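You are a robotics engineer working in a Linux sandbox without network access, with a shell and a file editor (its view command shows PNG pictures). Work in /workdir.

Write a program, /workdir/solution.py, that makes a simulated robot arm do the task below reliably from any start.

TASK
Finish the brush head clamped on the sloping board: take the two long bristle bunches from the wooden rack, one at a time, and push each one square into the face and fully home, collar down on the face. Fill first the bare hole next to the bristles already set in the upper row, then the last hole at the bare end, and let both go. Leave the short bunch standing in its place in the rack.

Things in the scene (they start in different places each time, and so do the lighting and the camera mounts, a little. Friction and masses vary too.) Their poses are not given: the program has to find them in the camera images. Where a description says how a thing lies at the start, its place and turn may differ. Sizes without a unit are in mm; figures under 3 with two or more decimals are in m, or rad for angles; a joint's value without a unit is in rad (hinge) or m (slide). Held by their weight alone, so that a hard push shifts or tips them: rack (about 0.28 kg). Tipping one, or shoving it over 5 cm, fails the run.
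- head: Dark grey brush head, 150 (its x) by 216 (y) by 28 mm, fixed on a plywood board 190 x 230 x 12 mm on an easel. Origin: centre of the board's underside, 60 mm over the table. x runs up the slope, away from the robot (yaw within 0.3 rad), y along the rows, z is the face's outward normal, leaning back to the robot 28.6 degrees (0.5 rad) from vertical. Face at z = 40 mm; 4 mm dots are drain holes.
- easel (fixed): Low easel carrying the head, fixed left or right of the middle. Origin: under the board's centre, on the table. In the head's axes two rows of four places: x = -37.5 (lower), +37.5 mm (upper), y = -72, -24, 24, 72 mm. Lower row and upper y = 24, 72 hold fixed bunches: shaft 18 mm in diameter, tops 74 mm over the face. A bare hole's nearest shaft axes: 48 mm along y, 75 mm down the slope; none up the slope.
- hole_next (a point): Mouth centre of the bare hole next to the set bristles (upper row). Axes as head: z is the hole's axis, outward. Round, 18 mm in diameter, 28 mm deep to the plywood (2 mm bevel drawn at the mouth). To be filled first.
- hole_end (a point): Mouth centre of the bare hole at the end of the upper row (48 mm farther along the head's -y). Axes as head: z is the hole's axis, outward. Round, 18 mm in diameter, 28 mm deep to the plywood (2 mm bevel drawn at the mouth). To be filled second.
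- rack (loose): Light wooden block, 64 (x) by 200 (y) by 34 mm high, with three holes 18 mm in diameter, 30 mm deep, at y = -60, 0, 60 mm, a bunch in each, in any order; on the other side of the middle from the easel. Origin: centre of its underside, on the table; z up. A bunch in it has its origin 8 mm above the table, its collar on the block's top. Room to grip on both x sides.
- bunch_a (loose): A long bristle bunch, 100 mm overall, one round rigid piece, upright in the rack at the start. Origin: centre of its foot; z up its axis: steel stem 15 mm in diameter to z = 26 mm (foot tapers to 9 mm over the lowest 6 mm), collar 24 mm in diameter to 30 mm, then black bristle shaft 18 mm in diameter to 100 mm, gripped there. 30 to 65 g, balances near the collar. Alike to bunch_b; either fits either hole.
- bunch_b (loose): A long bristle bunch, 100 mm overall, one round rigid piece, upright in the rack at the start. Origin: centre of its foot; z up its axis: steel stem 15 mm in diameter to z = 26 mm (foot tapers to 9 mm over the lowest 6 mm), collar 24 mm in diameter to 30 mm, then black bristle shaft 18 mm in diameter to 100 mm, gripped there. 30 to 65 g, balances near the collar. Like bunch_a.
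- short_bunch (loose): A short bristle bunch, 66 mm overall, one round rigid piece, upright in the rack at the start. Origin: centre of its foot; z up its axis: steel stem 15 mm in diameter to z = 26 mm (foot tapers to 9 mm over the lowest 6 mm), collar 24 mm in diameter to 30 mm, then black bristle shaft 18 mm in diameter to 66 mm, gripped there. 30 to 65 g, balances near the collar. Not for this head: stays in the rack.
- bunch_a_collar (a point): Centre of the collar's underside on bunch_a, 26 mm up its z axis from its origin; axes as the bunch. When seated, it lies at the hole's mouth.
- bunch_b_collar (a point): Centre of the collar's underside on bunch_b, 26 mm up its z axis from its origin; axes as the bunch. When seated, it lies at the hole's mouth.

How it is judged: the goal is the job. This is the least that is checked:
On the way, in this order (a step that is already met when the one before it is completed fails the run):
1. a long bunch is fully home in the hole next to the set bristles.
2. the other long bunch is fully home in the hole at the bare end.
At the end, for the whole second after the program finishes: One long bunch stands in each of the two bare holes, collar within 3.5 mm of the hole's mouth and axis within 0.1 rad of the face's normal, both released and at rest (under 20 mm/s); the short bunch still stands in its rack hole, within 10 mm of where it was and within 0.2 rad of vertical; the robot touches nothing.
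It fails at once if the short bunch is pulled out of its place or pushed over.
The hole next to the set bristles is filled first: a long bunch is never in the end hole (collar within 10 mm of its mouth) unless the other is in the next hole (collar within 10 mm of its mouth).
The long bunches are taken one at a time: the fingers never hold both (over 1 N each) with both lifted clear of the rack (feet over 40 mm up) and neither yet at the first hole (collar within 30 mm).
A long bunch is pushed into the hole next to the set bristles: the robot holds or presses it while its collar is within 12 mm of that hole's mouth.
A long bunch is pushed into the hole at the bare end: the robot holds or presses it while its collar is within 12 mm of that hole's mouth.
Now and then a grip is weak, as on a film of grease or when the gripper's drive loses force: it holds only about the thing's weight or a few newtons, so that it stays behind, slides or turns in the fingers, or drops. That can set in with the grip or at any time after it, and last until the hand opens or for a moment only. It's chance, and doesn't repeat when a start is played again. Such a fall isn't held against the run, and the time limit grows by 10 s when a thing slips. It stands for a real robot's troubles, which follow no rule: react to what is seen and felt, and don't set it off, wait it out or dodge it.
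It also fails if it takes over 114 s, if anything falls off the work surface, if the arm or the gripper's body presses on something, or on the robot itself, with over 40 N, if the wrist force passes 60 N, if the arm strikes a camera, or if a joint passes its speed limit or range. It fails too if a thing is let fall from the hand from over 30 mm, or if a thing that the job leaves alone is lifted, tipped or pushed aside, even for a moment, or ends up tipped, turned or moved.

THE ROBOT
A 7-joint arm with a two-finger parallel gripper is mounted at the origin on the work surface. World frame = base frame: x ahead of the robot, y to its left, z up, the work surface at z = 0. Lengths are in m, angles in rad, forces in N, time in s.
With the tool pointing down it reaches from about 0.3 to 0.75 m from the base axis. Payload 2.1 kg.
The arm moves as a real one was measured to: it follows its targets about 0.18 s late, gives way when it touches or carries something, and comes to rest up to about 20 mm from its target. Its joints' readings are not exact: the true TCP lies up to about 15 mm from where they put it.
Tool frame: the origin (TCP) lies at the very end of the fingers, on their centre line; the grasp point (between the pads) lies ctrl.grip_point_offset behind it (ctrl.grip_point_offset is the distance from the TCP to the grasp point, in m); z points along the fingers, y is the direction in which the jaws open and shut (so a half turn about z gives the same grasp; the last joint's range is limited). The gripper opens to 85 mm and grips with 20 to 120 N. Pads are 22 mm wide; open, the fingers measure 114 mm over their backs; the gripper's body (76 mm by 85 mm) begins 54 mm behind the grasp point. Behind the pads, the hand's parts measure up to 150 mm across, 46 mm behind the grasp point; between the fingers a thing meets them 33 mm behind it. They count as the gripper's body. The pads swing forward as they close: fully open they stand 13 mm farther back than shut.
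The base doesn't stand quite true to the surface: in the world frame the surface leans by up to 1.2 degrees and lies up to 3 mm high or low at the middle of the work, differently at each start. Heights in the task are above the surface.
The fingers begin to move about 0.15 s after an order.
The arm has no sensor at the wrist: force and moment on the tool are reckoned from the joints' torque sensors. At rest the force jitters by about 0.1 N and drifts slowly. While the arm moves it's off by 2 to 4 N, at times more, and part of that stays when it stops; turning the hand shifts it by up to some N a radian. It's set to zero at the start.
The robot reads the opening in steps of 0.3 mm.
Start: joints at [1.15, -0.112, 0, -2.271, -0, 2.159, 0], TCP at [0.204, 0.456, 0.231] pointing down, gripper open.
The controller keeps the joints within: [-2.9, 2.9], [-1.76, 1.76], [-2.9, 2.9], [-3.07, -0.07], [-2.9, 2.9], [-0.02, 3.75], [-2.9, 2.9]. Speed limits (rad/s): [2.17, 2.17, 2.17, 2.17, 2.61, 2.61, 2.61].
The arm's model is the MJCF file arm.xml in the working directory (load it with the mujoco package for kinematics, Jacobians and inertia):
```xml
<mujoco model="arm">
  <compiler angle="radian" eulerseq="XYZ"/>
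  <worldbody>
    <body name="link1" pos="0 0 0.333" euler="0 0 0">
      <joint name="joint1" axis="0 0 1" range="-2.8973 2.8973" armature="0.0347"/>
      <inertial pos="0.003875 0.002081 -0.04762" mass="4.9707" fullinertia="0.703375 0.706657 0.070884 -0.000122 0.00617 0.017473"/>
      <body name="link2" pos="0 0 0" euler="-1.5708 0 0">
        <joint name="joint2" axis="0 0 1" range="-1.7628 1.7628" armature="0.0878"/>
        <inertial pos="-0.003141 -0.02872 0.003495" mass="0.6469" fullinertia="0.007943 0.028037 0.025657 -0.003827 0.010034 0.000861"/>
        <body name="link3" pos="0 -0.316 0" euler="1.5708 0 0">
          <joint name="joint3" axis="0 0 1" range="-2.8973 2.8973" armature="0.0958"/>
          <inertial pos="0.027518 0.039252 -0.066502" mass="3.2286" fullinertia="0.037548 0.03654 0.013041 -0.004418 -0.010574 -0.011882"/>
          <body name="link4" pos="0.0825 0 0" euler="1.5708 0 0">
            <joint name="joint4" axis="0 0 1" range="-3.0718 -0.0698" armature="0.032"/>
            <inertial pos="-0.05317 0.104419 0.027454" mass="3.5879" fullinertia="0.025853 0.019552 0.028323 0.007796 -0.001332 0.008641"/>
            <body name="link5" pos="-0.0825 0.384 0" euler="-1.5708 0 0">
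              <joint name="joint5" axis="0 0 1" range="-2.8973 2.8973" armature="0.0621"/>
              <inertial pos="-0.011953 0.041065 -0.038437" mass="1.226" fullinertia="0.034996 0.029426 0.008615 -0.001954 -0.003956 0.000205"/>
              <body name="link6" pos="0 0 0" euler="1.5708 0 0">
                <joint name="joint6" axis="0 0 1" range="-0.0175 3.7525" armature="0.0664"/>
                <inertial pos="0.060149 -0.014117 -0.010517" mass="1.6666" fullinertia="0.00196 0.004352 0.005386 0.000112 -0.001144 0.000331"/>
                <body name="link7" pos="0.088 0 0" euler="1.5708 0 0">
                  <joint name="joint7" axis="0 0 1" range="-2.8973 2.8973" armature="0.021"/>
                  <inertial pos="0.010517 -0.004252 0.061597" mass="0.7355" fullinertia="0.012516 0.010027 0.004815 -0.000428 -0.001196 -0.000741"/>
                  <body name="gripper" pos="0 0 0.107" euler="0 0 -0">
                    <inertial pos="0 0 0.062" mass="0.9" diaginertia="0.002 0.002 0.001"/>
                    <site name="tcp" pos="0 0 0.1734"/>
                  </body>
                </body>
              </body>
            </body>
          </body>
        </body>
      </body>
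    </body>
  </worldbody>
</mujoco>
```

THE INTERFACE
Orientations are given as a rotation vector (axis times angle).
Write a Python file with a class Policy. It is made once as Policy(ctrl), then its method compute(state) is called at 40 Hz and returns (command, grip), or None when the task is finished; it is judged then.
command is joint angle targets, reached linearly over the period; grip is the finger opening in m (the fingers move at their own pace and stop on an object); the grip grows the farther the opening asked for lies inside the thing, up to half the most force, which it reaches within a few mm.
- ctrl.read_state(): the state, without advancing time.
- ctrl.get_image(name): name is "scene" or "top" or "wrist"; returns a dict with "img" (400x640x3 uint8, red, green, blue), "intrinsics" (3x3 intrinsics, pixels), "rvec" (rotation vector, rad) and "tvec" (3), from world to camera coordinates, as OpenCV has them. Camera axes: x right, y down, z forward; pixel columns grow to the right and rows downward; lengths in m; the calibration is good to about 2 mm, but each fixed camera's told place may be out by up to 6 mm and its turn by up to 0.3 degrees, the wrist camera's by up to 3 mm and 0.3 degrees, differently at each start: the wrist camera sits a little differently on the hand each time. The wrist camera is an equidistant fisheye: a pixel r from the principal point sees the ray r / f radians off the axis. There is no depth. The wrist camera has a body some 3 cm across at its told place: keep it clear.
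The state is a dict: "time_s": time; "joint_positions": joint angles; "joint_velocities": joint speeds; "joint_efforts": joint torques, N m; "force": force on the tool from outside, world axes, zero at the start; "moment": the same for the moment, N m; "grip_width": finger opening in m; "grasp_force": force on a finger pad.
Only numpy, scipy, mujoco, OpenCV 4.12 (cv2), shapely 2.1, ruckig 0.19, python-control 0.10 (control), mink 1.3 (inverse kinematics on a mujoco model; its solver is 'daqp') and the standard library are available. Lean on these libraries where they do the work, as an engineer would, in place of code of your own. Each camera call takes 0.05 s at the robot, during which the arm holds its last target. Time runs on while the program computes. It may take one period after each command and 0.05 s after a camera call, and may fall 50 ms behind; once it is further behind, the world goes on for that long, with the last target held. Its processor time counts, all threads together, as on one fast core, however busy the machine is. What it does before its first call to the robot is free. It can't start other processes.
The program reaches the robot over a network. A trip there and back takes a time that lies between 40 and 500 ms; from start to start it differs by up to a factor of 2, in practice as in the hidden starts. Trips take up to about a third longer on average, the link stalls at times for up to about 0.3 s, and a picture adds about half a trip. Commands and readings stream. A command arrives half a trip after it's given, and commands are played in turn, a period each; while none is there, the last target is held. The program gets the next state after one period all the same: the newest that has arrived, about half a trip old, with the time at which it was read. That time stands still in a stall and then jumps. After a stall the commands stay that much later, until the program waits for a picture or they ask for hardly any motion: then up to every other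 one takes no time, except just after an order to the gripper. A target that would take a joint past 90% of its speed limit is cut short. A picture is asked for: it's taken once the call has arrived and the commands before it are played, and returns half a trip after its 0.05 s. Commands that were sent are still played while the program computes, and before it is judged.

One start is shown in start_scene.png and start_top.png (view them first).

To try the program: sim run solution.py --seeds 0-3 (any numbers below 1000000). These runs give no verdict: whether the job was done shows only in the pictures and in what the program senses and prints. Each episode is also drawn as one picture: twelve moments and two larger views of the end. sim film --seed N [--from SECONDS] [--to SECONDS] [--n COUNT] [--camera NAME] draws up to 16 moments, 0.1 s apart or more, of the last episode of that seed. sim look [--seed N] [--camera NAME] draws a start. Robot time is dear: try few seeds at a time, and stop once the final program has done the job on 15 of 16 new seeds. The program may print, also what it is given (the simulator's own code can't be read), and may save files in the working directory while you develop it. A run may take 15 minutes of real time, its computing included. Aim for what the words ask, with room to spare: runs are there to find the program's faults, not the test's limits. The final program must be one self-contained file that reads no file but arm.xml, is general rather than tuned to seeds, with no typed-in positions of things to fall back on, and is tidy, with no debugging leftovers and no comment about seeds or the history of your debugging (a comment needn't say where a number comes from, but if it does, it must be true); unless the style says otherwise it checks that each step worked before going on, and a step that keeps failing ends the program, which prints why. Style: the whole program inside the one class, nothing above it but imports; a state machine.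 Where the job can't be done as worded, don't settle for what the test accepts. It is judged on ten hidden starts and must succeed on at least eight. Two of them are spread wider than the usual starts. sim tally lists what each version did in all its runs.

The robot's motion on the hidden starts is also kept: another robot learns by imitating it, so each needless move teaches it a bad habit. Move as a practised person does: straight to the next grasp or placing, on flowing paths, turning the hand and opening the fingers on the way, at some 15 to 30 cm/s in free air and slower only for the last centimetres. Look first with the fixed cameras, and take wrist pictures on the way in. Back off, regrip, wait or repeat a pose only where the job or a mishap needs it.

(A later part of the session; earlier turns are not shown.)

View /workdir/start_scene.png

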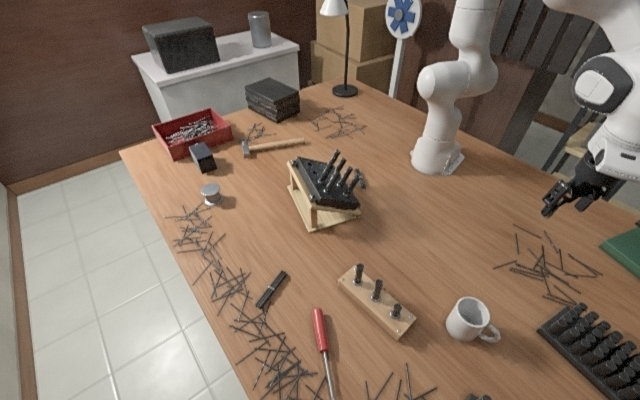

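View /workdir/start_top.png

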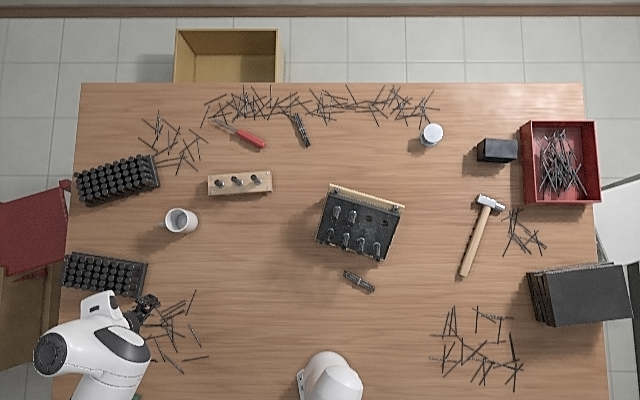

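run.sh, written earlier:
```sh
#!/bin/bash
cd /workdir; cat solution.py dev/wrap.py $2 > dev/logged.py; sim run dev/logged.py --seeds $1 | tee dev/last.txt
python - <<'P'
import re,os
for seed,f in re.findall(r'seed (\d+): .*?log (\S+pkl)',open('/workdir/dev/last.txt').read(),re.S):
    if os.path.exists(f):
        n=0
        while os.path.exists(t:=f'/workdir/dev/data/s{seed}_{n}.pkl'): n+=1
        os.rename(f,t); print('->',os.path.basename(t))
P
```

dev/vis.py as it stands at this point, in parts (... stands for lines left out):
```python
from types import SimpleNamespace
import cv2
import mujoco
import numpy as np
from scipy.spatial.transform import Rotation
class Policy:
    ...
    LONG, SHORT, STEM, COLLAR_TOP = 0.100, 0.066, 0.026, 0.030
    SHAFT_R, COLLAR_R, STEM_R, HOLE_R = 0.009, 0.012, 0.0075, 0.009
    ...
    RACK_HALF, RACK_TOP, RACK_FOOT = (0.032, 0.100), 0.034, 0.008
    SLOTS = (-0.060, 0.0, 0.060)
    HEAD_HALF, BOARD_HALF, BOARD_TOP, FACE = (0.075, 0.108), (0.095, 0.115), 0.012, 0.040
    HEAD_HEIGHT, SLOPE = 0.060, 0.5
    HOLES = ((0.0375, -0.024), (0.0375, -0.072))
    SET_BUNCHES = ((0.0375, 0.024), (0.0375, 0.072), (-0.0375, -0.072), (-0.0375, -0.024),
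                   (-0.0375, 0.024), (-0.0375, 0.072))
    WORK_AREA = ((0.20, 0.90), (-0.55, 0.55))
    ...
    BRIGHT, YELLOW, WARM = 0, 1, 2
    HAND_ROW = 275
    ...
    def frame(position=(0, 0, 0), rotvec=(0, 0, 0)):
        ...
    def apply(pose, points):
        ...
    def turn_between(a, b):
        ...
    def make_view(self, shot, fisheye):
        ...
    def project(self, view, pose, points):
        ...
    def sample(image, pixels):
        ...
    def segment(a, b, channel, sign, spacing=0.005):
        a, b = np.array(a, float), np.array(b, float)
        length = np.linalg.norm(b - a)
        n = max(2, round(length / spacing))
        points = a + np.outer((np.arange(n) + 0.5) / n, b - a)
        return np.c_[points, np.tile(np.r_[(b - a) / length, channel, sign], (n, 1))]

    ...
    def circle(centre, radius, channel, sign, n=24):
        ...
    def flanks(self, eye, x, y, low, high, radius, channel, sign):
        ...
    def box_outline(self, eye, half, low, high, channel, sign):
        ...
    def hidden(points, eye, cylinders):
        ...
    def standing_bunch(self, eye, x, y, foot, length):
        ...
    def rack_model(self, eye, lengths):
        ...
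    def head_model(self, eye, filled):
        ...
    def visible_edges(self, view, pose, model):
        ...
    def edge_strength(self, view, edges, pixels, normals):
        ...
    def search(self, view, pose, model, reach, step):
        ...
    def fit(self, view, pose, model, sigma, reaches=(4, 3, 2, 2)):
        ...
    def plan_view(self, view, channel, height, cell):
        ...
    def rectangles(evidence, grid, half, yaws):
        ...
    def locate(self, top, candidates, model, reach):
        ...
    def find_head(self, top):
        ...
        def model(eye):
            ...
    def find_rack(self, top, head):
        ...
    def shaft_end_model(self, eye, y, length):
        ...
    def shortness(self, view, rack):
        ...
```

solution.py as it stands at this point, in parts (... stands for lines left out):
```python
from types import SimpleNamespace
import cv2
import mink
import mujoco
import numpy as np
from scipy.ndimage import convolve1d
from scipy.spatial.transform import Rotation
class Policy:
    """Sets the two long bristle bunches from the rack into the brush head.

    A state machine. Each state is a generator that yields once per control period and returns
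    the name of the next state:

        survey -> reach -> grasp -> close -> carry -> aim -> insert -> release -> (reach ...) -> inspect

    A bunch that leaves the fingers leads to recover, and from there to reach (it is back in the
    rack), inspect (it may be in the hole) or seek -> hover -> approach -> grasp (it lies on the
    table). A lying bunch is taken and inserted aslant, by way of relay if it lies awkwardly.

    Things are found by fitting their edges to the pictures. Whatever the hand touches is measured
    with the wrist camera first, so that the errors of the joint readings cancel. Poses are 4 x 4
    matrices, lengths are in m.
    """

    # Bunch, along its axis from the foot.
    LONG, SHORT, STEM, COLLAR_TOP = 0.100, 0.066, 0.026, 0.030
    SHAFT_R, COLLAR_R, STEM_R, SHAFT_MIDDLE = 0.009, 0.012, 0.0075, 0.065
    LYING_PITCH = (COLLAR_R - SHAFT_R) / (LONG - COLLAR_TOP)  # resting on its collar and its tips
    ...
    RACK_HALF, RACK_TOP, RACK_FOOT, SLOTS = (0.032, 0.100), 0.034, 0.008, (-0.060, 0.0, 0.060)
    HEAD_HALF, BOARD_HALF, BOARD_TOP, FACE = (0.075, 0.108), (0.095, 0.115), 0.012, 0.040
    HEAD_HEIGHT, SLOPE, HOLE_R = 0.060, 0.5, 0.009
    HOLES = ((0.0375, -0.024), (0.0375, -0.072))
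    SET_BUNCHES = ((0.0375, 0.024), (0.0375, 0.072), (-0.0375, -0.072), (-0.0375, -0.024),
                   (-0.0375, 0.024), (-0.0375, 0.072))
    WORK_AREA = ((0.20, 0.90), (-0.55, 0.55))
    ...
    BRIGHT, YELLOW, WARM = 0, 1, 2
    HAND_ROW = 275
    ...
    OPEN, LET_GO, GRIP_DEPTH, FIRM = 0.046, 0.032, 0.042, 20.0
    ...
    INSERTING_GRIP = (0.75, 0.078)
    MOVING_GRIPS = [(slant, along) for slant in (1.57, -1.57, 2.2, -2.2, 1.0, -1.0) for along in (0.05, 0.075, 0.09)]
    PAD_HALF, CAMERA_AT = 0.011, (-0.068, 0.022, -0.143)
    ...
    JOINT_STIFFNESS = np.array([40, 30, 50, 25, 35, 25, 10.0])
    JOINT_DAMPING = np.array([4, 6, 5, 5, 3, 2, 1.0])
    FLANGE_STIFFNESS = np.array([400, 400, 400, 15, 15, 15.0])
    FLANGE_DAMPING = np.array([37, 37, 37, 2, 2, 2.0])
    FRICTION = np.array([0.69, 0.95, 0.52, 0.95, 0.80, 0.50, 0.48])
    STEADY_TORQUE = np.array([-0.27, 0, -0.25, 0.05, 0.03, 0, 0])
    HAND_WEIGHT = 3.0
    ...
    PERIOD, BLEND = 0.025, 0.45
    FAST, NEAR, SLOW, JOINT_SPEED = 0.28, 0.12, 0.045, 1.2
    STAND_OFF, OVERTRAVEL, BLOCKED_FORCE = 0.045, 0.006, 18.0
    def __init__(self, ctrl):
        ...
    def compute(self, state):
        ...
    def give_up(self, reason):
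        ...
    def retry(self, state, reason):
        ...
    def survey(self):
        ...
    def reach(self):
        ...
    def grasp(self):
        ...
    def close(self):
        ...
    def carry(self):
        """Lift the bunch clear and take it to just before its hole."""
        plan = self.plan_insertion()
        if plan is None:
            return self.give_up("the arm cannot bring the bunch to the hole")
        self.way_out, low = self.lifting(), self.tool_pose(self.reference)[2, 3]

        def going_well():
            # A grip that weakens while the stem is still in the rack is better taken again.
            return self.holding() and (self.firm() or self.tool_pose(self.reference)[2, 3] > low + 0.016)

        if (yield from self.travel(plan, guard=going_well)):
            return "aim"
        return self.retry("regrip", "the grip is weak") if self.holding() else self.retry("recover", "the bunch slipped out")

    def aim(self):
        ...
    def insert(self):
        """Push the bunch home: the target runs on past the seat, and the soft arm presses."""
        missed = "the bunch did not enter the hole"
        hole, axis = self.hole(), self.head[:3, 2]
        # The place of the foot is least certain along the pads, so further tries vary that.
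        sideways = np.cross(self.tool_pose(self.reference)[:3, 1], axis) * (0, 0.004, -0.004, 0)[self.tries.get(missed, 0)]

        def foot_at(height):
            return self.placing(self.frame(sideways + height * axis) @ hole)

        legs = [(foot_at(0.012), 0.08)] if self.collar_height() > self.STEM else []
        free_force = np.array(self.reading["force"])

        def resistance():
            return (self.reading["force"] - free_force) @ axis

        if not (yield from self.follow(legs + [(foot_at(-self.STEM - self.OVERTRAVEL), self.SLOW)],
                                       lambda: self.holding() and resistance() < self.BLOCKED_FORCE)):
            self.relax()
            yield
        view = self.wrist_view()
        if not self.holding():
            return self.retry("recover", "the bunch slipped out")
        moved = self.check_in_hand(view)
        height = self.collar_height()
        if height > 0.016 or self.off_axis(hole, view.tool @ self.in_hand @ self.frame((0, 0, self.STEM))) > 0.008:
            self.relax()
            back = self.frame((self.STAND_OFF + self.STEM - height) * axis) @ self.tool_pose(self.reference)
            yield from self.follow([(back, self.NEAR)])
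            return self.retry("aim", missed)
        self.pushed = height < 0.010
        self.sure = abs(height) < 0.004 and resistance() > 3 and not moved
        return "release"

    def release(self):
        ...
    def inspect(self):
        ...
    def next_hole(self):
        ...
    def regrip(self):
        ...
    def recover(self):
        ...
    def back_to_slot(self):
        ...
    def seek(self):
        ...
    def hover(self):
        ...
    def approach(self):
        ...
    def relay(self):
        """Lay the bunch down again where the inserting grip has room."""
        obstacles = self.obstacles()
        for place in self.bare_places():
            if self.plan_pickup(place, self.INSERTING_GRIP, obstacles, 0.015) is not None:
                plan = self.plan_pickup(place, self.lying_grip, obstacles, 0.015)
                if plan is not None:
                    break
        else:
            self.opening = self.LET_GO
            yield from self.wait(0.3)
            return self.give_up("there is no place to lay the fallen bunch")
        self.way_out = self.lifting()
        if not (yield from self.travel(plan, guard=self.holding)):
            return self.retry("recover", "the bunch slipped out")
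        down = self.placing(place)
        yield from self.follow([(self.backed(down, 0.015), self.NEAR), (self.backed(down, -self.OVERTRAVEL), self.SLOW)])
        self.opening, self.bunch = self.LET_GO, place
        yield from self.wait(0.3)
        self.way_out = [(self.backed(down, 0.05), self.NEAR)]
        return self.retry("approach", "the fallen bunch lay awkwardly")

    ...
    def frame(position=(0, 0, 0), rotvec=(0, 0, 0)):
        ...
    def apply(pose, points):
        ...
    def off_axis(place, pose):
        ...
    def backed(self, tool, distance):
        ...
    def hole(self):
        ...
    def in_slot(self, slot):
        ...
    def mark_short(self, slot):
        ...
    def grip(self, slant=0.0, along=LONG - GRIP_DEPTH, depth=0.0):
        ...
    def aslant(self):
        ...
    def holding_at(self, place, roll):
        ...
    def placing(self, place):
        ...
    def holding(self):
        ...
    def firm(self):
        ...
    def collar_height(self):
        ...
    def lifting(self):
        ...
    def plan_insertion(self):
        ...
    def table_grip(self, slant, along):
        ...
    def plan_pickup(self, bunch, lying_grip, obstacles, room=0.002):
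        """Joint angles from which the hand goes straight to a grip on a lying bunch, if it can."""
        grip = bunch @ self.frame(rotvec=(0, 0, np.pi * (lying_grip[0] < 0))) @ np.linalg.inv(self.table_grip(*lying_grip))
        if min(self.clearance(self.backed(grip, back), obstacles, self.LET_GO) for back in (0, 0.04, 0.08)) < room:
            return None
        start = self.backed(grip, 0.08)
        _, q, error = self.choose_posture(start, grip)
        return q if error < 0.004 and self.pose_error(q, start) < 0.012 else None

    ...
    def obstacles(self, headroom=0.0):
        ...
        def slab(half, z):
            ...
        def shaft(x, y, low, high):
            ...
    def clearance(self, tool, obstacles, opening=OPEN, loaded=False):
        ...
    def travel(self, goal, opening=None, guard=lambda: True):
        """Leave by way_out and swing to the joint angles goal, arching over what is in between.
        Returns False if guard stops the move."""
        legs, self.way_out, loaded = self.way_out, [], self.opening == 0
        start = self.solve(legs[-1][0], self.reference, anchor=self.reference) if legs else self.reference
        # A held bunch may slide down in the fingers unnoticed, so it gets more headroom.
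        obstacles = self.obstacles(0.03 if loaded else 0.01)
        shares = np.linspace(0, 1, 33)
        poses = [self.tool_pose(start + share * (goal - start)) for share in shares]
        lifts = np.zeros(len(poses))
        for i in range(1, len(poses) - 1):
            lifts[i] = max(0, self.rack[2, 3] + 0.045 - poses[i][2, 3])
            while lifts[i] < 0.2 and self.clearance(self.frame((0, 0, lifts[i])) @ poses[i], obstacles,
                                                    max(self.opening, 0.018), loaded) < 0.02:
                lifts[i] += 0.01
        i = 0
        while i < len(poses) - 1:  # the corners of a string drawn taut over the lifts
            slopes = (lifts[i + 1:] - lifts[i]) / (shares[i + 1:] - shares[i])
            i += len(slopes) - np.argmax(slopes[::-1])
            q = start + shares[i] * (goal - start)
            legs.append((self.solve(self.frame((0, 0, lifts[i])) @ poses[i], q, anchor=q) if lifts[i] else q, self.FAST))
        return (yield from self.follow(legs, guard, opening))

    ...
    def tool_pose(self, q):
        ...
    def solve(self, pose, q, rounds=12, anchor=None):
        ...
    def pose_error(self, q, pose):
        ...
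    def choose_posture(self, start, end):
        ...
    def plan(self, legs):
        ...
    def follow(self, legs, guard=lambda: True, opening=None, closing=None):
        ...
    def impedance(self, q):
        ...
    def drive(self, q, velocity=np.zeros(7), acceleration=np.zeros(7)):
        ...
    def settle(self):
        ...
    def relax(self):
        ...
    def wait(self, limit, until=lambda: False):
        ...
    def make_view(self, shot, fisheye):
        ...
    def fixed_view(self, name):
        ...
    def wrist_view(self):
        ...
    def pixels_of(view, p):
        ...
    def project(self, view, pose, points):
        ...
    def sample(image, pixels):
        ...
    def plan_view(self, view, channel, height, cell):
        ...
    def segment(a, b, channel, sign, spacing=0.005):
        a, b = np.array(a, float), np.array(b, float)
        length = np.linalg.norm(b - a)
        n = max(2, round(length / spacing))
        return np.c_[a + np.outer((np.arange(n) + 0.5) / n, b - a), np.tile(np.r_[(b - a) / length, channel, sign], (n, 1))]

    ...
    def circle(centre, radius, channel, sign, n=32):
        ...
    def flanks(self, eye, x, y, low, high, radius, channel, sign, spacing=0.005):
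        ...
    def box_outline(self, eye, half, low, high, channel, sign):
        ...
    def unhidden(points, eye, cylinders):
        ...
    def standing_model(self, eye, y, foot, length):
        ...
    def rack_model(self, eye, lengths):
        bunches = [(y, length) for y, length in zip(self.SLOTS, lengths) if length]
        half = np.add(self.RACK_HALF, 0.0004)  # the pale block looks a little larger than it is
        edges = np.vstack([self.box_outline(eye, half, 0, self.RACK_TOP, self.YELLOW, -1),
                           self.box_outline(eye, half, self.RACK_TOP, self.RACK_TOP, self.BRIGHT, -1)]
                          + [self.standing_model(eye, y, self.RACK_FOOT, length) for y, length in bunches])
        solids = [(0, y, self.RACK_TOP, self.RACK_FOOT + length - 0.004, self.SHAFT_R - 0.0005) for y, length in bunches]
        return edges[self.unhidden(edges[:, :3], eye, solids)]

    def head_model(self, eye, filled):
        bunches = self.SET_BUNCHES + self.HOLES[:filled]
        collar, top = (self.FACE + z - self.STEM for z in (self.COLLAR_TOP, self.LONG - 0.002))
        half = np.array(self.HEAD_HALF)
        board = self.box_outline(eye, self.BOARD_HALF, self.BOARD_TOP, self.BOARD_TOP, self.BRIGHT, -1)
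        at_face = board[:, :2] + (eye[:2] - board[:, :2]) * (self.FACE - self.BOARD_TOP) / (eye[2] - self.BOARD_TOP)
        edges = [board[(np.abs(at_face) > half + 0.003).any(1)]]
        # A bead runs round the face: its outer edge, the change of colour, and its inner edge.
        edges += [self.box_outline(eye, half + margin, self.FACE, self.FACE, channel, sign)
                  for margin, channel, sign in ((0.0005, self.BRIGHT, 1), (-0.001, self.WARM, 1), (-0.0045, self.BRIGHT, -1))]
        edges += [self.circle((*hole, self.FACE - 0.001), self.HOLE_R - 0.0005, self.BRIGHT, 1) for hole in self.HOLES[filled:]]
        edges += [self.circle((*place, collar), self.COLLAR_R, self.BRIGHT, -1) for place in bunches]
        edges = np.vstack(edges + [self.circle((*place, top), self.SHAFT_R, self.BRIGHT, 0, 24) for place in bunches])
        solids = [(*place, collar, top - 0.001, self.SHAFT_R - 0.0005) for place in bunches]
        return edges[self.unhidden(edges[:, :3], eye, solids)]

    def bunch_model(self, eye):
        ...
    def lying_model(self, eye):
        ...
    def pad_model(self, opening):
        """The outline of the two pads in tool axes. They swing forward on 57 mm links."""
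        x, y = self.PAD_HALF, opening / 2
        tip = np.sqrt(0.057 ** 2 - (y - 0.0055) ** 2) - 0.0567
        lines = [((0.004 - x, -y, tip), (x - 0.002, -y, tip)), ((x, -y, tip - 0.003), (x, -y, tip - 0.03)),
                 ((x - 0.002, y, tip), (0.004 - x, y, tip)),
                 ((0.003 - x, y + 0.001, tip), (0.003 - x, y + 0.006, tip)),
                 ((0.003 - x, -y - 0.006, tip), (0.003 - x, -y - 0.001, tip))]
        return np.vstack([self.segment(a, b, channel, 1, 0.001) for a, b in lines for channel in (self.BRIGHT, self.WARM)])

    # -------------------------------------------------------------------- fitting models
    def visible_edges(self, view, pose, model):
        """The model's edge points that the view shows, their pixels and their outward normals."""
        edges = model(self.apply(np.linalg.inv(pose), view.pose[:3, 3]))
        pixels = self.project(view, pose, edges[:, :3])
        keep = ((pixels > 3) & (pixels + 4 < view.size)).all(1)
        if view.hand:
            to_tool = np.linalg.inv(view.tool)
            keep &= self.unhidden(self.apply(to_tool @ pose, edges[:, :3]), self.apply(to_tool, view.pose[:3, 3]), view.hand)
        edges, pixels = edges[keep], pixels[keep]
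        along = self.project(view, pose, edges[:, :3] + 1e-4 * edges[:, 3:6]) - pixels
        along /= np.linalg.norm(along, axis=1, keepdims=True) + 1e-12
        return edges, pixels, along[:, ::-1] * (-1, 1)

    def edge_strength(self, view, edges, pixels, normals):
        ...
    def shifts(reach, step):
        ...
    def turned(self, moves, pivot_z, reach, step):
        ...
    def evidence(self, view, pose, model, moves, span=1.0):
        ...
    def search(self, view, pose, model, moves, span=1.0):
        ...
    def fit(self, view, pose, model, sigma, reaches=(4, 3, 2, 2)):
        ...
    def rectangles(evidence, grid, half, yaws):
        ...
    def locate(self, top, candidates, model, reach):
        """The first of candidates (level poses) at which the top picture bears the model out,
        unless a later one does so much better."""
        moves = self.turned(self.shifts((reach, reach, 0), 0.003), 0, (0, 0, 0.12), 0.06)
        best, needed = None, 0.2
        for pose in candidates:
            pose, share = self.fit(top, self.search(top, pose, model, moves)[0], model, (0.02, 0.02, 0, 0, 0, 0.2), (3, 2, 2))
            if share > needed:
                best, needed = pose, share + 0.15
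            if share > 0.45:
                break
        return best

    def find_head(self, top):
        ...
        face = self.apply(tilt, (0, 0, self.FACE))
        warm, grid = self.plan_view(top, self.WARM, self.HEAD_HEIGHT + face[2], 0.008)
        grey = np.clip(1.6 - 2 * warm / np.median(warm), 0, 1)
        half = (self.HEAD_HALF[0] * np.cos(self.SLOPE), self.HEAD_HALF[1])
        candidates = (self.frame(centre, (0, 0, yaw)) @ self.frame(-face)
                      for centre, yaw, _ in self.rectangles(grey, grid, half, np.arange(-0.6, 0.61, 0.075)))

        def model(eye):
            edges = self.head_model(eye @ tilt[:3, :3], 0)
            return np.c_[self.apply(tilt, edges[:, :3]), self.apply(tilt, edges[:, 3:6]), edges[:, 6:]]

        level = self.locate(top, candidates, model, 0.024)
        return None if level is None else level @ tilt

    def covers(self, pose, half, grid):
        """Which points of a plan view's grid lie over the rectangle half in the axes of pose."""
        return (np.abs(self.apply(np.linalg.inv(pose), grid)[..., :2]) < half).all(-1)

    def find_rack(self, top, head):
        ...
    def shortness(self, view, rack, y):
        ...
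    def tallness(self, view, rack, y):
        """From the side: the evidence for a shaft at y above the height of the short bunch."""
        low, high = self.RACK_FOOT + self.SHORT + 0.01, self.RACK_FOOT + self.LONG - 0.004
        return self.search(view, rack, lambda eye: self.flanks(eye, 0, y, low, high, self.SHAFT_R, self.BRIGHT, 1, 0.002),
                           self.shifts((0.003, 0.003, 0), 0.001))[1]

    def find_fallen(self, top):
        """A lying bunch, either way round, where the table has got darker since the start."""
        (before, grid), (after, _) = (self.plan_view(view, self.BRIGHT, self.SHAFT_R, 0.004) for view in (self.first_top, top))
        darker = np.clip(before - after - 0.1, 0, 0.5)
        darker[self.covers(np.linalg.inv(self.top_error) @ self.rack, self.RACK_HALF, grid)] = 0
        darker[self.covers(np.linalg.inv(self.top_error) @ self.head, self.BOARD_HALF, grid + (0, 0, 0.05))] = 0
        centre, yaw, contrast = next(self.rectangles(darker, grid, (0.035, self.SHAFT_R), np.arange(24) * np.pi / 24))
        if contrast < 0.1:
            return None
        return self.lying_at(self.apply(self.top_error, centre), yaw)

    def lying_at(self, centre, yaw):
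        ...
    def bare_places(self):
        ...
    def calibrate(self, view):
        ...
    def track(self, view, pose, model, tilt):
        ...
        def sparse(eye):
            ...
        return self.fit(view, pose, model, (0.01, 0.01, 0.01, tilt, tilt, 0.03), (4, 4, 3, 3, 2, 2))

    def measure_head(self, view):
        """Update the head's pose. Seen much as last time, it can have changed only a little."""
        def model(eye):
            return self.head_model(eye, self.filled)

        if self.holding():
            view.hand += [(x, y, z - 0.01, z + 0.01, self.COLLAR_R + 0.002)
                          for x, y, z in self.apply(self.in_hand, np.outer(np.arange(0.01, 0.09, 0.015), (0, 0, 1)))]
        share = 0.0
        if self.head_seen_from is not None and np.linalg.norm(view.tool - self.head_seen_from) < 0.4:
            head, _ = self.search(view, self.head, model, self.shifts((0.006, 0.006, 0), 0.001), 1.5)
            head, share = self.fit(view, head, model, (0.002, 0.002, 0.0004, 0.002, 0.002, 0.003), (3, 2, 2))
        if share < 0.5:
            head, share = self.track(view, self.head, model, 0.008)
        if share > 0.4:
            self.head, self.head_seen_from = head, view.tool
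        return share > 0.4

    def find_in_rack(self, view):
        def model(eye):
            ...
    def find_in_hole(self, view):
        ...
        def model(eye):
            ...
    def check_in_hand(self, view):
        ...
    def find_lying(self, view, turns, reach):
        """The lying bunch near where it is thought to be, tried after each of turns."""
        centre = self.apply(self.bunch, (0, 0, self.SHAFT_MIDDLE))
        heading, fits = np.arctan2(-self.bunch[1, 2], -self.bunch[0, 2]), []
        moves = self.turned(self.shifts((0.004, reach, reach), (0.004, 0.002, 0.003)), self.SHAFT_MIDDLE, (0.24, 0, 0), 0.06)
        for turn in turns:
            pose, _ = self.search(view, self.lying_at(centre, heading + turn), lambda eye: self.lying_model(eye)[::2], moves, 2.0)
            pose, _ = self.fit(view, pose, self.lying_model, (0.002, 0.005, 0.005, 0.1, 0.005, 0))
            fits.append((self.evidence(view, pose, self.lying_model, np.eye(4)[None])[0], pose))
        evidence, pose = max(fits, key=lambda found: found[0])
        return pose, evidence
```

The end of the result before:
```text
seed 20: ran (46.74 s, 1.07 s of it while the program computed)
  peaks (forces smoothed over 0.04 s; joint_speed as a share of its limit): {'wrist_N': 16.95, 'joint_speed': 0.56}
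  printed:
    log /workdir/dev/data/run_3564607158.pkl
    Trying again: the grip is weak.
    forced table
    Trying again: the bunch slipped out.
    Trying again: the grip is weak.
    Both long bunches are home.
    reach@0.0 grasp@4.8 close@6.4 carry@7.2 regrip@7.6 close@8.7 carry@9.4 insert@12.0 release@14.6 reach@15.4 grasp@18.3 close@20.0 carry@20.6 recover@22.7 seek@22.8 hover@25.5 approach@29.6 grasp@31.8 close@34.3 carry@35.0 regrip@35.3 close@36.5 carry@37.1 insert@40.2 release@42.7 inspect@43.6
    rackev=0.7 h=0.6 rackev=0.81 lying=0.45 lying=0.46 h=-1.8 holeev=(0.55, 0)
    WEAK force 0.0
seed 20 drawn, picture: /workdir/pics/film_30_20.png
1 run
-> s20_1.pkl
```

```bash
cd /workdir && python - <<'P'
import pickle,numpy as np
d=pickle.load(open('dev/data/s20_1.pkl','rb'))
for a,b in((6.3,10.2),(19.9,21.2),(34.2,37.8)):
    print('---')
    for l in d['log']:
        t=l[0]['time_s']
        if a<t<b and int(round(t/0.025))%2==0: print('%.2f %s w=%.1f F=%.1f cmd=%.3f'%(t,l[4],l[0]['grip_width']*1e3,l[0]['grasp_force'],l[2]))
P
```

View /workdir/pics/film_30_20.png

```text
---
6.31 grasp w=46.0 F=0.0 cmd=0.046
6.34 grasp w=46.0 F=0.0 cmd=0.046
6.59 close w=46.0 F=0.0 cmd=0.000
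6.59 close w=46.0 F=0.0 cmd=0.000
6.59 close w=46.0 F=0.0 cmd=0.000
6.59 close w=46.0 F=0.0 cmd=0.000
6.61 close w=46.0 F=0.0 cmd=0.000
6.66 close w=46.0 F=0.0 cmd=0.000
6.71 close w=46.0 F=0.0 cmd=0.000
6.84 close w=46.0 F=0.0 cmd=0.000
6.86 close w=46.0 F=0.0 cmd=0.000
6.86 close w=46.0 F=0.0 cmd=0.000
6.86 close w=46.0 F=0.0 cmd=0.000
6.86 close w=46.0 F=0.0 cmd=0.000
6.91 close w=46.0 F=0.0 cmd=0.000
6.96 close w=46.0 F=0.0 cmd=0.000
7.11 close w=34.1 F=0.0 cmd=0.000
7.16 close w=26.6 F=0.0 cmd=0.000
7.21 close w=19.1 F=0.1 cmd=0.000
7.29 carry w=16.5 F=58.5 cmd=0.000
7.34 carry w=16.5 F=58.5 cmd=0.000
7.41 carry w=16.5 F=58.6 cmd=0.000
7.46 carry w=16.5 F=58.7 cmd=0.000
7.51 carry w=17.6 F=13.4 cmd=0.000
7.56 regrip w=17.6 F=7.3 cmd=0.000
7.61 regrip w=17.6 F=6.6 cmd=0.000
7.71 regrip w=17.6 F=6.5 cmd=0.000
7.76 regrip w=17.6 F=6.5 cmd=0.000
7.80 regrip w=17.6 F=6.5 cmd=0.000
7.85 regrip w=17.6 F=6.4 cmd=0.000
7.90 regrip w=17.6 F=6.4 cmd=0.000
7.95 regrip w=17.6 F=6.4 cmd=0.000
8.00 regrip w=17.6 F=6.4 cmd=0.000
8.05 regrip w=17.6 F=6.4 cmd=0.000
8.10 regrip w=17.6 F=6.4 cmd=0.000
8.15 regrip w=17.6 F=6.4 cmd=0.032
8.21 regrip w=17.6 F=6.4 cmd=0.032
8.26 regrip w=17.6 F=6.4 cmd=0.032
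8.31 regrip w=17.6 F=6.4 cmd=0.032
8.31 regrip w=17.6 F=6.4 cmd=0.032
8.36 regrip w=17.6 F=6.4 cmd=0.032
8.41 regrip w=17.6 F=6.4 cmd=0.032
8.45 regrip w=17.6 F=6.5 cmd=0.032
8.50 regrip w=17.6 F=6.5 cmd=0.032
8.55 regrip w=17.6 F=6.4 cmd=0.032
8.65 regrip w=18.2 F=0.2 cmd=0.032
8.70 regrip w=24.9 F=0.0 cmd=0.032
8.74 close w=30.9 F=0.0 cmd=0.000
8.79 close w=32.1 F=0.0 cmd=0.000
8.84 close w=32.1 F=0.0 cmd=0.000
8.86 close w=32.1 F=0.0 cmd=0.000
8.91 close w=32.1 F=0.0 cmd=0.000
8.96 close w=32.1 F=0.0 cmd=0.000
9.01 close w=32.1 F=0.0 cmd=0.000
9.06 close w=32.1 F=0.0 cmd=0.000
9.21 close w=32.1 F=0.0 cmd=0.000
9.25 close w=31.5 F=0.0 cmd=0.000
9.29 close w=26.0 F=0.0 cmd=0.000
9.29 close w=26.0 F=0.0 cmd=0.000
9.29 close w=26.0 F=0.0 cmd=0.000
9.29 close w=26.0 F=0.0 cmd=0.000
9.41 carry w=16.5 F=58.7 cmd=0.000
9.46 carry w=16.5 F=58.5 cmd=0.000
9.50 carry w=16.5 F=58.5 cmd=0.000
9.55 carry w=16.5 F=58.5 cmd=0.000
9.60 carry w=16.5 F=58.5 cmd=0.000
9.65 carry w=16.5 F=58.5 cmd=0.000
9.70 carry w=16.5 F=58.5 cmd=0.000
9.75 carry w=16.5 F=58.5 cmd=0.000
9.79 carry w=16.5 F=58.5 cmd=0.000
9.84 carry w=16.5 F=58.5 cmd=0.000
9.89 carry w=16.5 F=58.5 cmd=0.000
9.90 carry w=16.5 F=58.5 cmd=0.000
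9.95 carry w=16.5 F=58.5 cmd=0.000
10.00 carry w=16.5 F=58.5 cmd=0.000
10.06 carry w=16.5 F=58.5 cmd=0.000
10.11 carry w=16.5 F=58.5 cmd=0.000
10.16 carry w=16.5 F=58.5 cmd=0.000
10.19 carry w=16.5 F=58.4 cmd=0.000
---
19.91 grasp w=46.0 F=0.0 cmd=0.000
19.94 grasp w=46.0 F=0.0 cmd=0.000
19.99 close w=46.0 F=0.0 cmd=0.000
20.04 close w=46.0 F=0.0 cmd=0.000
20.10 close w=46.0 F=0.0 cmd=0.000
20.15 close w=46.0 F=0.0 cmd=0.000
20.19 close w=46.0 F=0.0 cmd=0.000
20.24 close w=46.0 F=0.0 cmd=0.000
20.29 close w=46.0 F=0.0 cmd=0.000
20.34 close w=46.0 F=0.0 cmd=0.000
20.39 close w=46.0 F=0.0 cmd=0.000
20.44 close w=43.6 F=0.0 cmd=0.000
20.55 close w=27.7 F=0.0 cmd=0.000
20.59 close w=21.4 F=0.0 cmd=0.000
20.64 carry w=16.5 F=58.4 cmd=0.000
20.69 carry w=16.5 F=58.5 cmd=0.000
20.76 carry w=16.5 F=58.6 cmd=0.000
20.81 carry w=16.5 F=58.6 cmd=0.000
20.85 carry w=16.5 F=58.6 cmd=0.000
20.89 carry w=16.5 F=58.6 cmd=0.000
20.94 carry w=16.5 F=58.6 cmd=0.000
21.05 carry w=16.5 F=58.6 cmd=0.000
21.10 carry w=16.5 F=58.6 cmd=0.000
21.11 carry w=16.5 F=58.6 cmd=0.000
21.15 carry w=16.5 F=58.6 cmd=0.000
---
34.31 grasp w=32.1 F=0.0 cmd=0.000
34.34 close w=32.1 F=0.0 cmd=0.000
34.39 close w=32.1 F=0.0 cmd=0.000
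34.44 close w=32.1 F=0.0 cmd=0.000
34.45 close w=32.1 F=0.0 cmd=0.000
34.50 close w=32.1 F=3.3 cmd=0.000
34.55 close w=32.1 F=1.4 cmd=0.000
34.64 close w=32.1 F=1.7 cmd=0.000
34.69 close w=32.1 F=1.7 cmd=0.000
34.71 close w=32.1 F=1.6 cmd=0.000
34.71 close w=32.1 F=1.6 cmd=0.000
34.71 close w=32.1 F=1.6 cmd=0.000
34.76 close w=32.1 F=1.6 cmd=0.000
34.81 close w=32.1 F=1.6 cmd=0.000
34.95 close w=23.7 F=0.5 cmd=0.000
35.00 carry w=16.5 F=35.2 cmd=0.000
35.10 carry w=15.6 F=60.2 cmd=0.000
35.15 carry w=15.6 F=60.2 cmd=0.000
35.20 carry w=15.6 F=58.2 cmd=0.000
35.24 carry w=17.1 F=20.8 cmd=0.000
35.29 regrip w=17.6 F=5.6 cmd=0.000
35.30 regrip w=17.6 F=4.7 cmd=0.000
35.30 regrip w=17.6 F=4.7 cmd=0.000
35.30 regrip w=17.6 F=4.7 cmd=0.000
35.30 regrip w=17.6 F=4.7 cmd=0.000
35.30 regrip w=17.6 F=4.7 cmd=0.000
35.30 regrip w=17.6 F=4.7 cmd=0.000
35.45 regrip w=17.9 F=2.7 cmd=0.000
35.51 regrip w=17.9 F=2.7 cmd=0.000
35.56 regrip w=17.9 F=2.7 cmd=0.000
35.61 regrip w=17.9 F=2.7 cmd=0.000
35.66 regrip w=17.9 F=2.7 cmd=0.000
35.71 regrip w=17.9 F=2.7 cmd=0.000
35.76 regrip w=17.9 F=1.9 cmd=0.000
35.79 regrip w=17.9 F=1.7 cmd=0.000
35.84 regrip w=17.9 F=1.6 cmd=0.032
35.89 regrip w=17.9 F=1.7 cmd=0.032
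35.90 regrip w=17.9 F=1.6 cmd=0.032
35.95 regrip w=17.9 F=2.3 cmd=0.032
36.00 regrip w=17.9 F=2.6 cmd=0.032
36.04 regrip w=17.9 F=2.7 cmd=0.032
36.09 regrip w=17.9 F=2.7 cmd=0.032
36.14 regrip w=17.9 F=2.7 cmd=0.032
36.16 regrip w=17.9 F=2.7 cmd=0.032
36.20 regrip w=17.9 F=2.7 cmd=0.032
36.25 regrip w=17.9 F=2.7 cmd=0.032
36.31 regrip w=17.9 F=2.7 cmd=0.032
36.36 regrip w=17.9 F=2.7 cmd=0.032
36.41 regrip w=19.1 F=0.0 cmd=0.032
36.46 close w=26.3 F=0.0 cmd=0.000
36.51 close w=31.5 F=0.0 cmd=0.000
36.59 close w=32.1 F=0.0 cmd=0.000
36.64 close w=32.1 F=0.0 cmd=0.000
36.70 close w=32.1 F=0.0 cmd=0.000
36.75 close w=32.1 F=0.0 cmd=0.000
36.80 close w=32.1 F=0.0 cmd=0.000
36.85 close w=32.1 F=0.0 cmd=0.000
36.90 close w=32.1 F=0.0 cmd=0.000
36.95 close w=32.1 F=0.0 cmd=0.000
37.01 close w=32.1 F=0.0 cmd=0.000
37.06 close w=27.2 F=0.0 cmd=0.000
37.11 close w=19.9 F=0.0 cmd=0.000
37.16 carry w=15.6 F=59.3 cmd=0.000
37.21 carry w=15.6 F=59.2 cmd=0.000
37.24 carry w=15.6 F=59.2 cmd=0.000
37.29 carry w=15.6 F=59.2 cmd=0.000
37.34 carry w=15.6 F=59.2 cmd=0.000
37.46 carry w=15.6 F=59.2 cmd=0.000
37.51 carry w=15.6 F=59.2 cmd=0.000
37.56 carry w=15.6 F=59.2 cmd=0.000
37.61 carry w=15.6 F=59.2 cmd=0.000
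37.66 carry w=15.6 F=59.2 cmd=0.000
37.71 carry w=15.6 F=59.3 cmd=0.000
37.76 carry w=15.6 F=59.4 cmd=0.000
```

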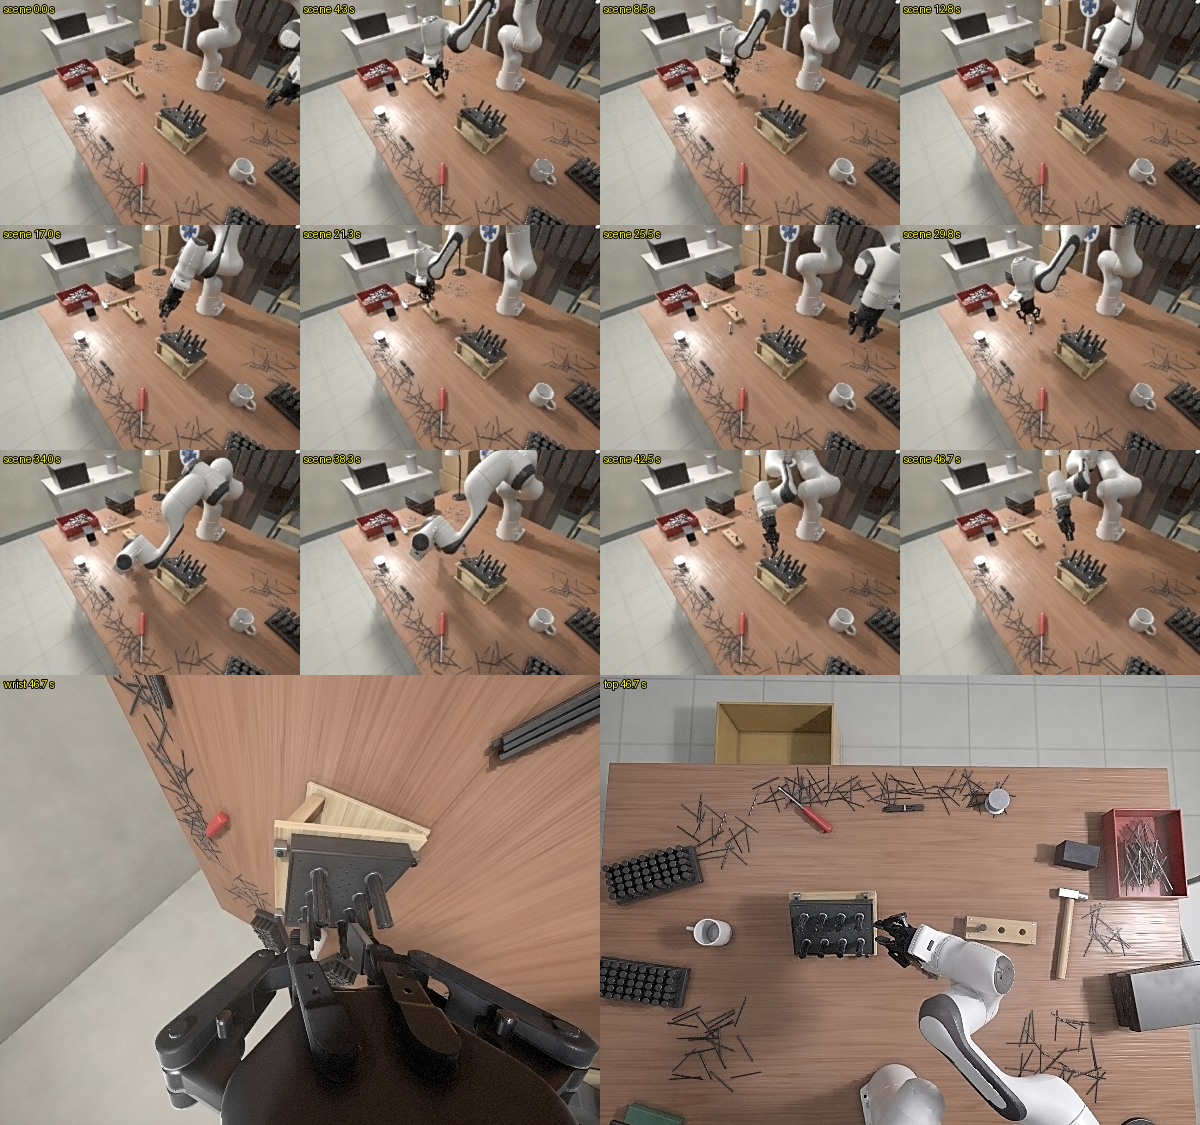

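```bash
cd /workdir && awk 'length>120{print FILENAME": "FNR": "length}' solution.py; python -m pyflakes solution.py 2>&1 | head; python - <<'P'
import re
s=open('/workdir/solution.py').read()
names=set(re.findall(r'def (\w+)',s))|set(re.findall(r'\b([A-Z_]{4,})\b',s))|set(re.findall(r'self\.(\w+)',s))
for n in sorted(names):
    c=len(re.findall(r'\b'+n+r'\b',s))
    if c<2: print('once',n)
P
cat dev/ed.py
```

```bash
cd /workdir && cat dev/show.py; python dev/show.py dev/data/s20_1.pkl >/dev/null 2>&1; echo
```

```text
solution.py: 209: 125
solution.py: 229: 123
solution.py: 367: 121
solution.py: 461: 123
solution.py: 520: 121
solution.py: 717: 124
solution.py: 767: 121
solution.py: 779: 126
solution.py: 780: 128
solution.py: 814: 123
solution.py: 825: 125
solution.py: 930: 126
solution.py: 976: 122
solution.py: 981: 127
solution.py: 1089: 125
solution.py: 1091: 130
once BORDER_CONSTANT
once BORDER_REPLICATE
once INTER_LINEAR
once MORPH_ELLIPSE
once __init__
once compute
s=open('/workdir/solution.py').read()
def rep(a,b):
    global s
    assert s.count(a)==1,(s.count(a),a)
    s=s.replace(a,b)
def between(a,b,new):
    global s
    i=s.index(a); j=s.index(b,i); s=s[:i]+new+s[j:]
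def done(): open('/workdir/solution.py','w').write(s)
```

```text
from common import *
import sys
import matplotlib; matplotlib.use('Agg'); import matplotlib.pyplot as plt
d=pickle.load(open(f'data/{sys.argv[1]}.pkl','rb')); log=d['log']
g=lambda k:np.array([l[0][k] for l in log])
t=g('time_s'); q=g('joint_positions'); ref=np.array([l[3] for l in log])
P=np.array([fk(x)[:3,3] for x in q]); C=np.array([fk(x)[:3,3] for x in ref])
# cross-track error
E=[]
for i in range(len(t)):
    w=C[max(0,i-36):i+1]
    if len(w)>1:
        w=np.array([np.interp(np.arange(0,len(w)-.99,.05),np.arange(len(w)),w[:,j]) for j in range(3)]).T
    E.append(P[i]-w[np.linalg.norm(w-P[i],axis=1).argmin()])
f,a=plt.subplots(5,1,figsize=(18,13),sharex=True)
a[0].plot(t,np.array(E)*1e3); a[0].set_ylim(-8,8); a[0].set_ylabel('cross-track mm')
a[1].plot(t,g('force')); a[2].plot(t,g('grip_width')*1e3); a[2].plot(t,g('grasp_force'))
v=g('joint_velocities'); a[3].plot(t,[np.linalg.norm(jac(x)[:3]@w) for x,w in zip(q,v)]); a[3].plot(t,P[:,2]); a[4].plot(t,q)
last=None
for l in log:
    if l[4]!=last:
        last=l[4]; a[0].text(l[0]['time_s'],7,last)
        for x in a: x.axvline(l[0]['time_s'],c='k',lw=.5)
for x in a: x.grid()
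plt.tight_layout(); plt.savefig('m.png',dpi=80)
for s in d['settles']:
    qq=s['st']['joint_positions']; print(s['state'],(fk(qq)[:3,3]-fk(s['ref'])[:3,3])*1e3,(qq-s['ref'])*1e3,s['dir'],np.abs(s['st']['joint_velocities']).max().round(3))
print([(e[0],e[1],round(e[2],2)) for e in d['ev']])
ims=[p['shot']['img'][20:330,200:500] for p in d['pics'] if p['name']=='wrist']
while len(ims)%4: ims.append(ims[0]*0)
save('n',np.vstack([np.hstack(ims[i:i+4]) for i in range(0,len(ims),4)]),1.6)
```

```bash
cd /workdir/dev && python - <<'P'
from ed import *
rep('''        return self.retry("regrip", "the grip is weak") if self.holding() else self.retry("recover", "the bunch slipped out")
''','''        if self.holding():
            return self.retry("regrip", "the grip is weak")
        return self.retry("recover", "the bunch slipped out")
''')
rep('''        sideways = np.cross(self.tool_pose(self.reference)[:3, 1], axis) * (0, 0.004, -0.004, 0)[self.tries.get(missed, 0)]
''','''        offset = (0, 0.004, -0.004, 0)[self.tries.get(missed, 0)]
        sideways = offset * np.cross(self.tool_pose(self.reference)[:3, 1], axis)
''')
rep('''        yield from self.follow([(self.backed(down, 0.015), self.NEAR), (self.backed(down, -self.OVERTRAVEL), self.SLOW)])
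''','''        yield from self.follow([(self.backed(down, 0.015), self.NEAR),
                                (self.backed(down, -self.OVERTRAVEL), self.SLOW)])
''')
rep('''        grip = bunch @ self.frame(rotvec=(0, 0, np.pi * (lying_grip[0] < 0))) @ np.linalg.inv(self.table_grip(*lying_grip))
''','''        roll = np.pi if lying_grip[0] < 0 else 0.0
        grip = bunch @ self.frame(rotvec=(0, 0, roll)) @ np.linalg.inv(self.table_grip(*lying_grip))
''')
rep('''            legs.append((self.solve(self.frame((0, 0, lifts[i])) @ poses[i], q, anchor=q) if lifts[i] else q, self.FAST))
''','''            if lifts[i]:
                q = self.solve(self.frame((0, 0, lifts[i])) @ poses[i], q, anchor=q)
            legs.append((q, self.FAST))
''')
rep('''        return np.c_[a + np.outer((np.arange(n) + 0.5) / n, b - a), np.tile(np.r_[(b - a) / length, channel, sign], (n, 1))]
''','''        points = a + np.outer((np.arange(n) + 0.5) / n, b - a)
        return np.c_[points, np.tile(np.r_[(b - a) / length, channel, sign], (n, 1))]
''')
rep('''        solids = [(0, y, self.RACK_TOP, self.RACK_FOOT + length - 0.004, self.SHAFT_R - 0.0005) for y, length in bunches]
''','''        solids = [(0, y, self.RACK_TOP, self.RACK_FOOT + length - 0.004, self.SHAFT_R - 0.0005)
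                  for y, length in bunches]
''')
rep('''        edges += [self.box_outline(eye, half + margin, self.FACE, self.FACE, channel, sign)
                  for margin, channel, sign in ((0.0005, self.BRIGHT, 1), (-0.001, self.WARM, 1), (-0.0045, self.BRIGHT, -1))]
        edges += [self.circle((*hole, self.FACE - 0.001), self.HOLE_R - 0.0005, self.BRIGHT, 1) for hole in self.HOLES[filled:]]
''','''        bead = ((0.0005, self.BRIGHT, 1), (-0.001, self.WARM, 1), (-0.0045, self.BRIGHT, -1))
        edges += [self.box_outline(eye, half + margin, self.FACE, self.FACE, *step) for margin, *step in bead]
        edges += [self.circle((*hole, self.FACE - 0.001), self.HOLE_R - 0.0005, self.BRIGHT, 1)
                  for hole in self.HOLES[filled:]]
''')
rep('''        return np.vstack([self.segment(a, b, channel, 1, 0.001) for a, b in lines for channel in (self.BRIGHT, self.WARM)])
''','''        return np.vstack([self.segment(a, b, channel, 1, 0.001)
                          for a, b in lines for channel in (self.BRIGHT, self.WARM)])
''')
rep('''            keep &= self.unhidden(self.apply(to_tool @ pose, edges[:, :3]), self.apply(to_tool, view.pose[:3, 3]), view.hand)
''','''            eye = self.apply(to_tool, view.pose[:3, 3])
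            keep &= self.unhidden(self.apply(to_tool @ pose, edges[:, :3]), eye, view.hand)
''')
rep('''            pose, share = self.fit(top, self.search(top, pose, model, moves)[0], model, (0.02, 0.02, 0, 0, 0, 0.2), (3, 2, 2))
''','''            pose, _ = self.search(top, pose, model, moves)
            pose, share = self.fit(top, pose, model, (0.02, 0.02, 0, 0, 0, 0.2), (3, 2, 2))
''')
rep('''        return self.search(view, rack, lambda eye: self.flanks(eye, 0, y, low, high, self.SHAFT_R, self.BRIGHT, 1, 0.002),
                           self.shifts((0.003, 0.003, 0), 0.001))[1]
''','''
        def model(eye):
            return self.flanks(eye, 0, y, low, high, self.SHAFT_R, self.BRIGHT, 1, 0.002)

        return self.search(view, rack, model, self.shifts((0.003, 0.003, 0), 0.001))[1]
''')
rep('''        (before, grid), (after, _) = (self.plan_view(view, self.BRIGHT, self.SHAFT_R, 0.004) for view in (self.first_top, top))
''','''        before, grid = self.plan_view(self.first_top, self.BRIGHT, self.SHAFT_R, 0.004)
        after, _ = self.plan_view(top, self.BRIGHT, self.SHAFT_R, 0.004)
''')
rep('''        moves = self.turned(self.shifts((0.004, reach, reach), (0.004, 0.002, 0.003)), self.SHAFT_MIDDLE, (0.24, 0, 0), 0.06)
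        for turn in turns:
            pose, _ = self.search(view, self.lying_at(centre, heading + turn), lambda eye: self.lying_model(eye)[::2], moves, 2.0)
''','''        moves = self.shifts((0.004, reach, reach), (0.004, 0.002, 0.003))
        moves = self.turned(moves, self.SHAFT_MIDDLE, (0.24, 0, 0), 0.06)
        for turn in turns:
            pose = self.lying_at(centre, heading + turn)
            pose, _ = self.search(view, pose, lambda eye: self.lying_model(eye)[::2], moves, 2.0)
''')
rep('''    A bunch that leaves the fingers leads to recover, and from there to reach (it is back in the
    rack), inspect (it may be in the hole) or seek -> hover -> approach -> grasp (it lies on the
    table). A lying bunch is taken and inserted aslant, by way of relay if it lies awkwardly.
''','''    A grip that is felt to be weak before the bunch is lifted clear leads to regrip. A bunch that
    leaves the fingers leads to recover, and from there to reach (it is back in the rack), inspect
    (it may be in the hole) or seek -> hover -> approach -> grasp (it lies on the table). A lying
    bunch is taken and inserted aslant, by way of relay if it lies awkwardly.
''')
done()
P
cd /workdir; awk 'length>120{print FNR": "length}' solution.py; dev/run.sh 100-103
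```

```text
seed 100: ran (27.49 s, 0.42 s of it while the program computed)
  peaks (forces smoothed over 0.04 s; joint_speed as a share of its limit): {'wrist_N': 18.6, 'joint_speed': 0.36}
  printed:
    log /workdir/dev/data/run_2425633182.pkl
    Both long bunches are home.
    reach@0.0 grasp@3.5 close@5.5 carry@6.2 insert@8.4 release@11.3 reach@12.4 grasp@15.0 close@16.8 carry@17.7 insert@20.6 release@23.3 inspect@24.3
    rackev=0.78 h=-0.2 rackev=0.64 h=-0.2 holeev=(0.66, 6)
seed 101: ran (27.13 s, 0.43 s of it while the program computed)
  peaks (forces smoothed over 0.04 s; joint_speed as a share of its limit): {'wrist_N': 19.34, 'joint_speed': 0.47}
  printed:
    log /workdir/dev/data/run_1308350013.pkl
    Both long bunches are home.
    reach@0.0 grasp@4.2 close@6.0 carry@6.8 insert@8.8 release@12.0 reach@13.0 grasp@15.4 close@17.2 carry@18.0 insert@20.3 release@23.0 inspect@24.0
    rackev=0.72 h=0.8 rackev=0.86 h=0.9 holeev=(0.62, 4)
seed 102: ran (26.34 s, 0.54 s of it while the program computed)
  peaks (forces smoothed over 0.04 s; joint_speed as a share of its limit): {'wrist_N': 11.63, 'joint_speed': 0.34}
  printed:
    log /workdir/dev/data/run_4040941512.pkl
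    Both long bunches are home.
    reach@0.0 grasp@3.1 close@5.0 carry@5.6 insert@8.2 release@11.0 reach@11.7 grasp@14.4 close@16.3 carry@16.9 insert@19.8 release@22.4 inspect@23.3
    rackev=0.84 h=0.2 rackev=0.85 h=-0.0 holeev=(0.71, -2)
seed 103: ran (28.75 s, 0.57 s of it while the program computed)
  peaks (forces smoothed over 0.04 s; joint_speed as a share of its limit): {'wrist_N': 20.78, 'joint_speed': 0.42}
  printed:
    log /workdir/dev/data/run_2171820370.pkl
    Both long bunches are home.
    reach@0.0 grasp@4.6 close@6.6 carry@7.4 insert@9.7 release@12.3 reach@13.4 grasp@16.1 close@18.1 carry@19.1 insert@21.6 release@24.4 inspect@25.3
    rackev=0.73 h=1.8 rackev=0.69 h=1.6 holeev=(0.55, 6)
seed 100 drawn, picture: /workdir/pics/film_34_100.png
seed 101 drawn, picture: /workdir/pics/film_34_101.png
seed 102 drawn, picture: /workdir/pics/film_34_102.png
seed 103 drawn, picture: /workdir/pics/film_34_103.png
4 run
-> s100_0.pkl
-> s101_0.pkl
-> s102_0.pkl
-> s103_0.pkl
```

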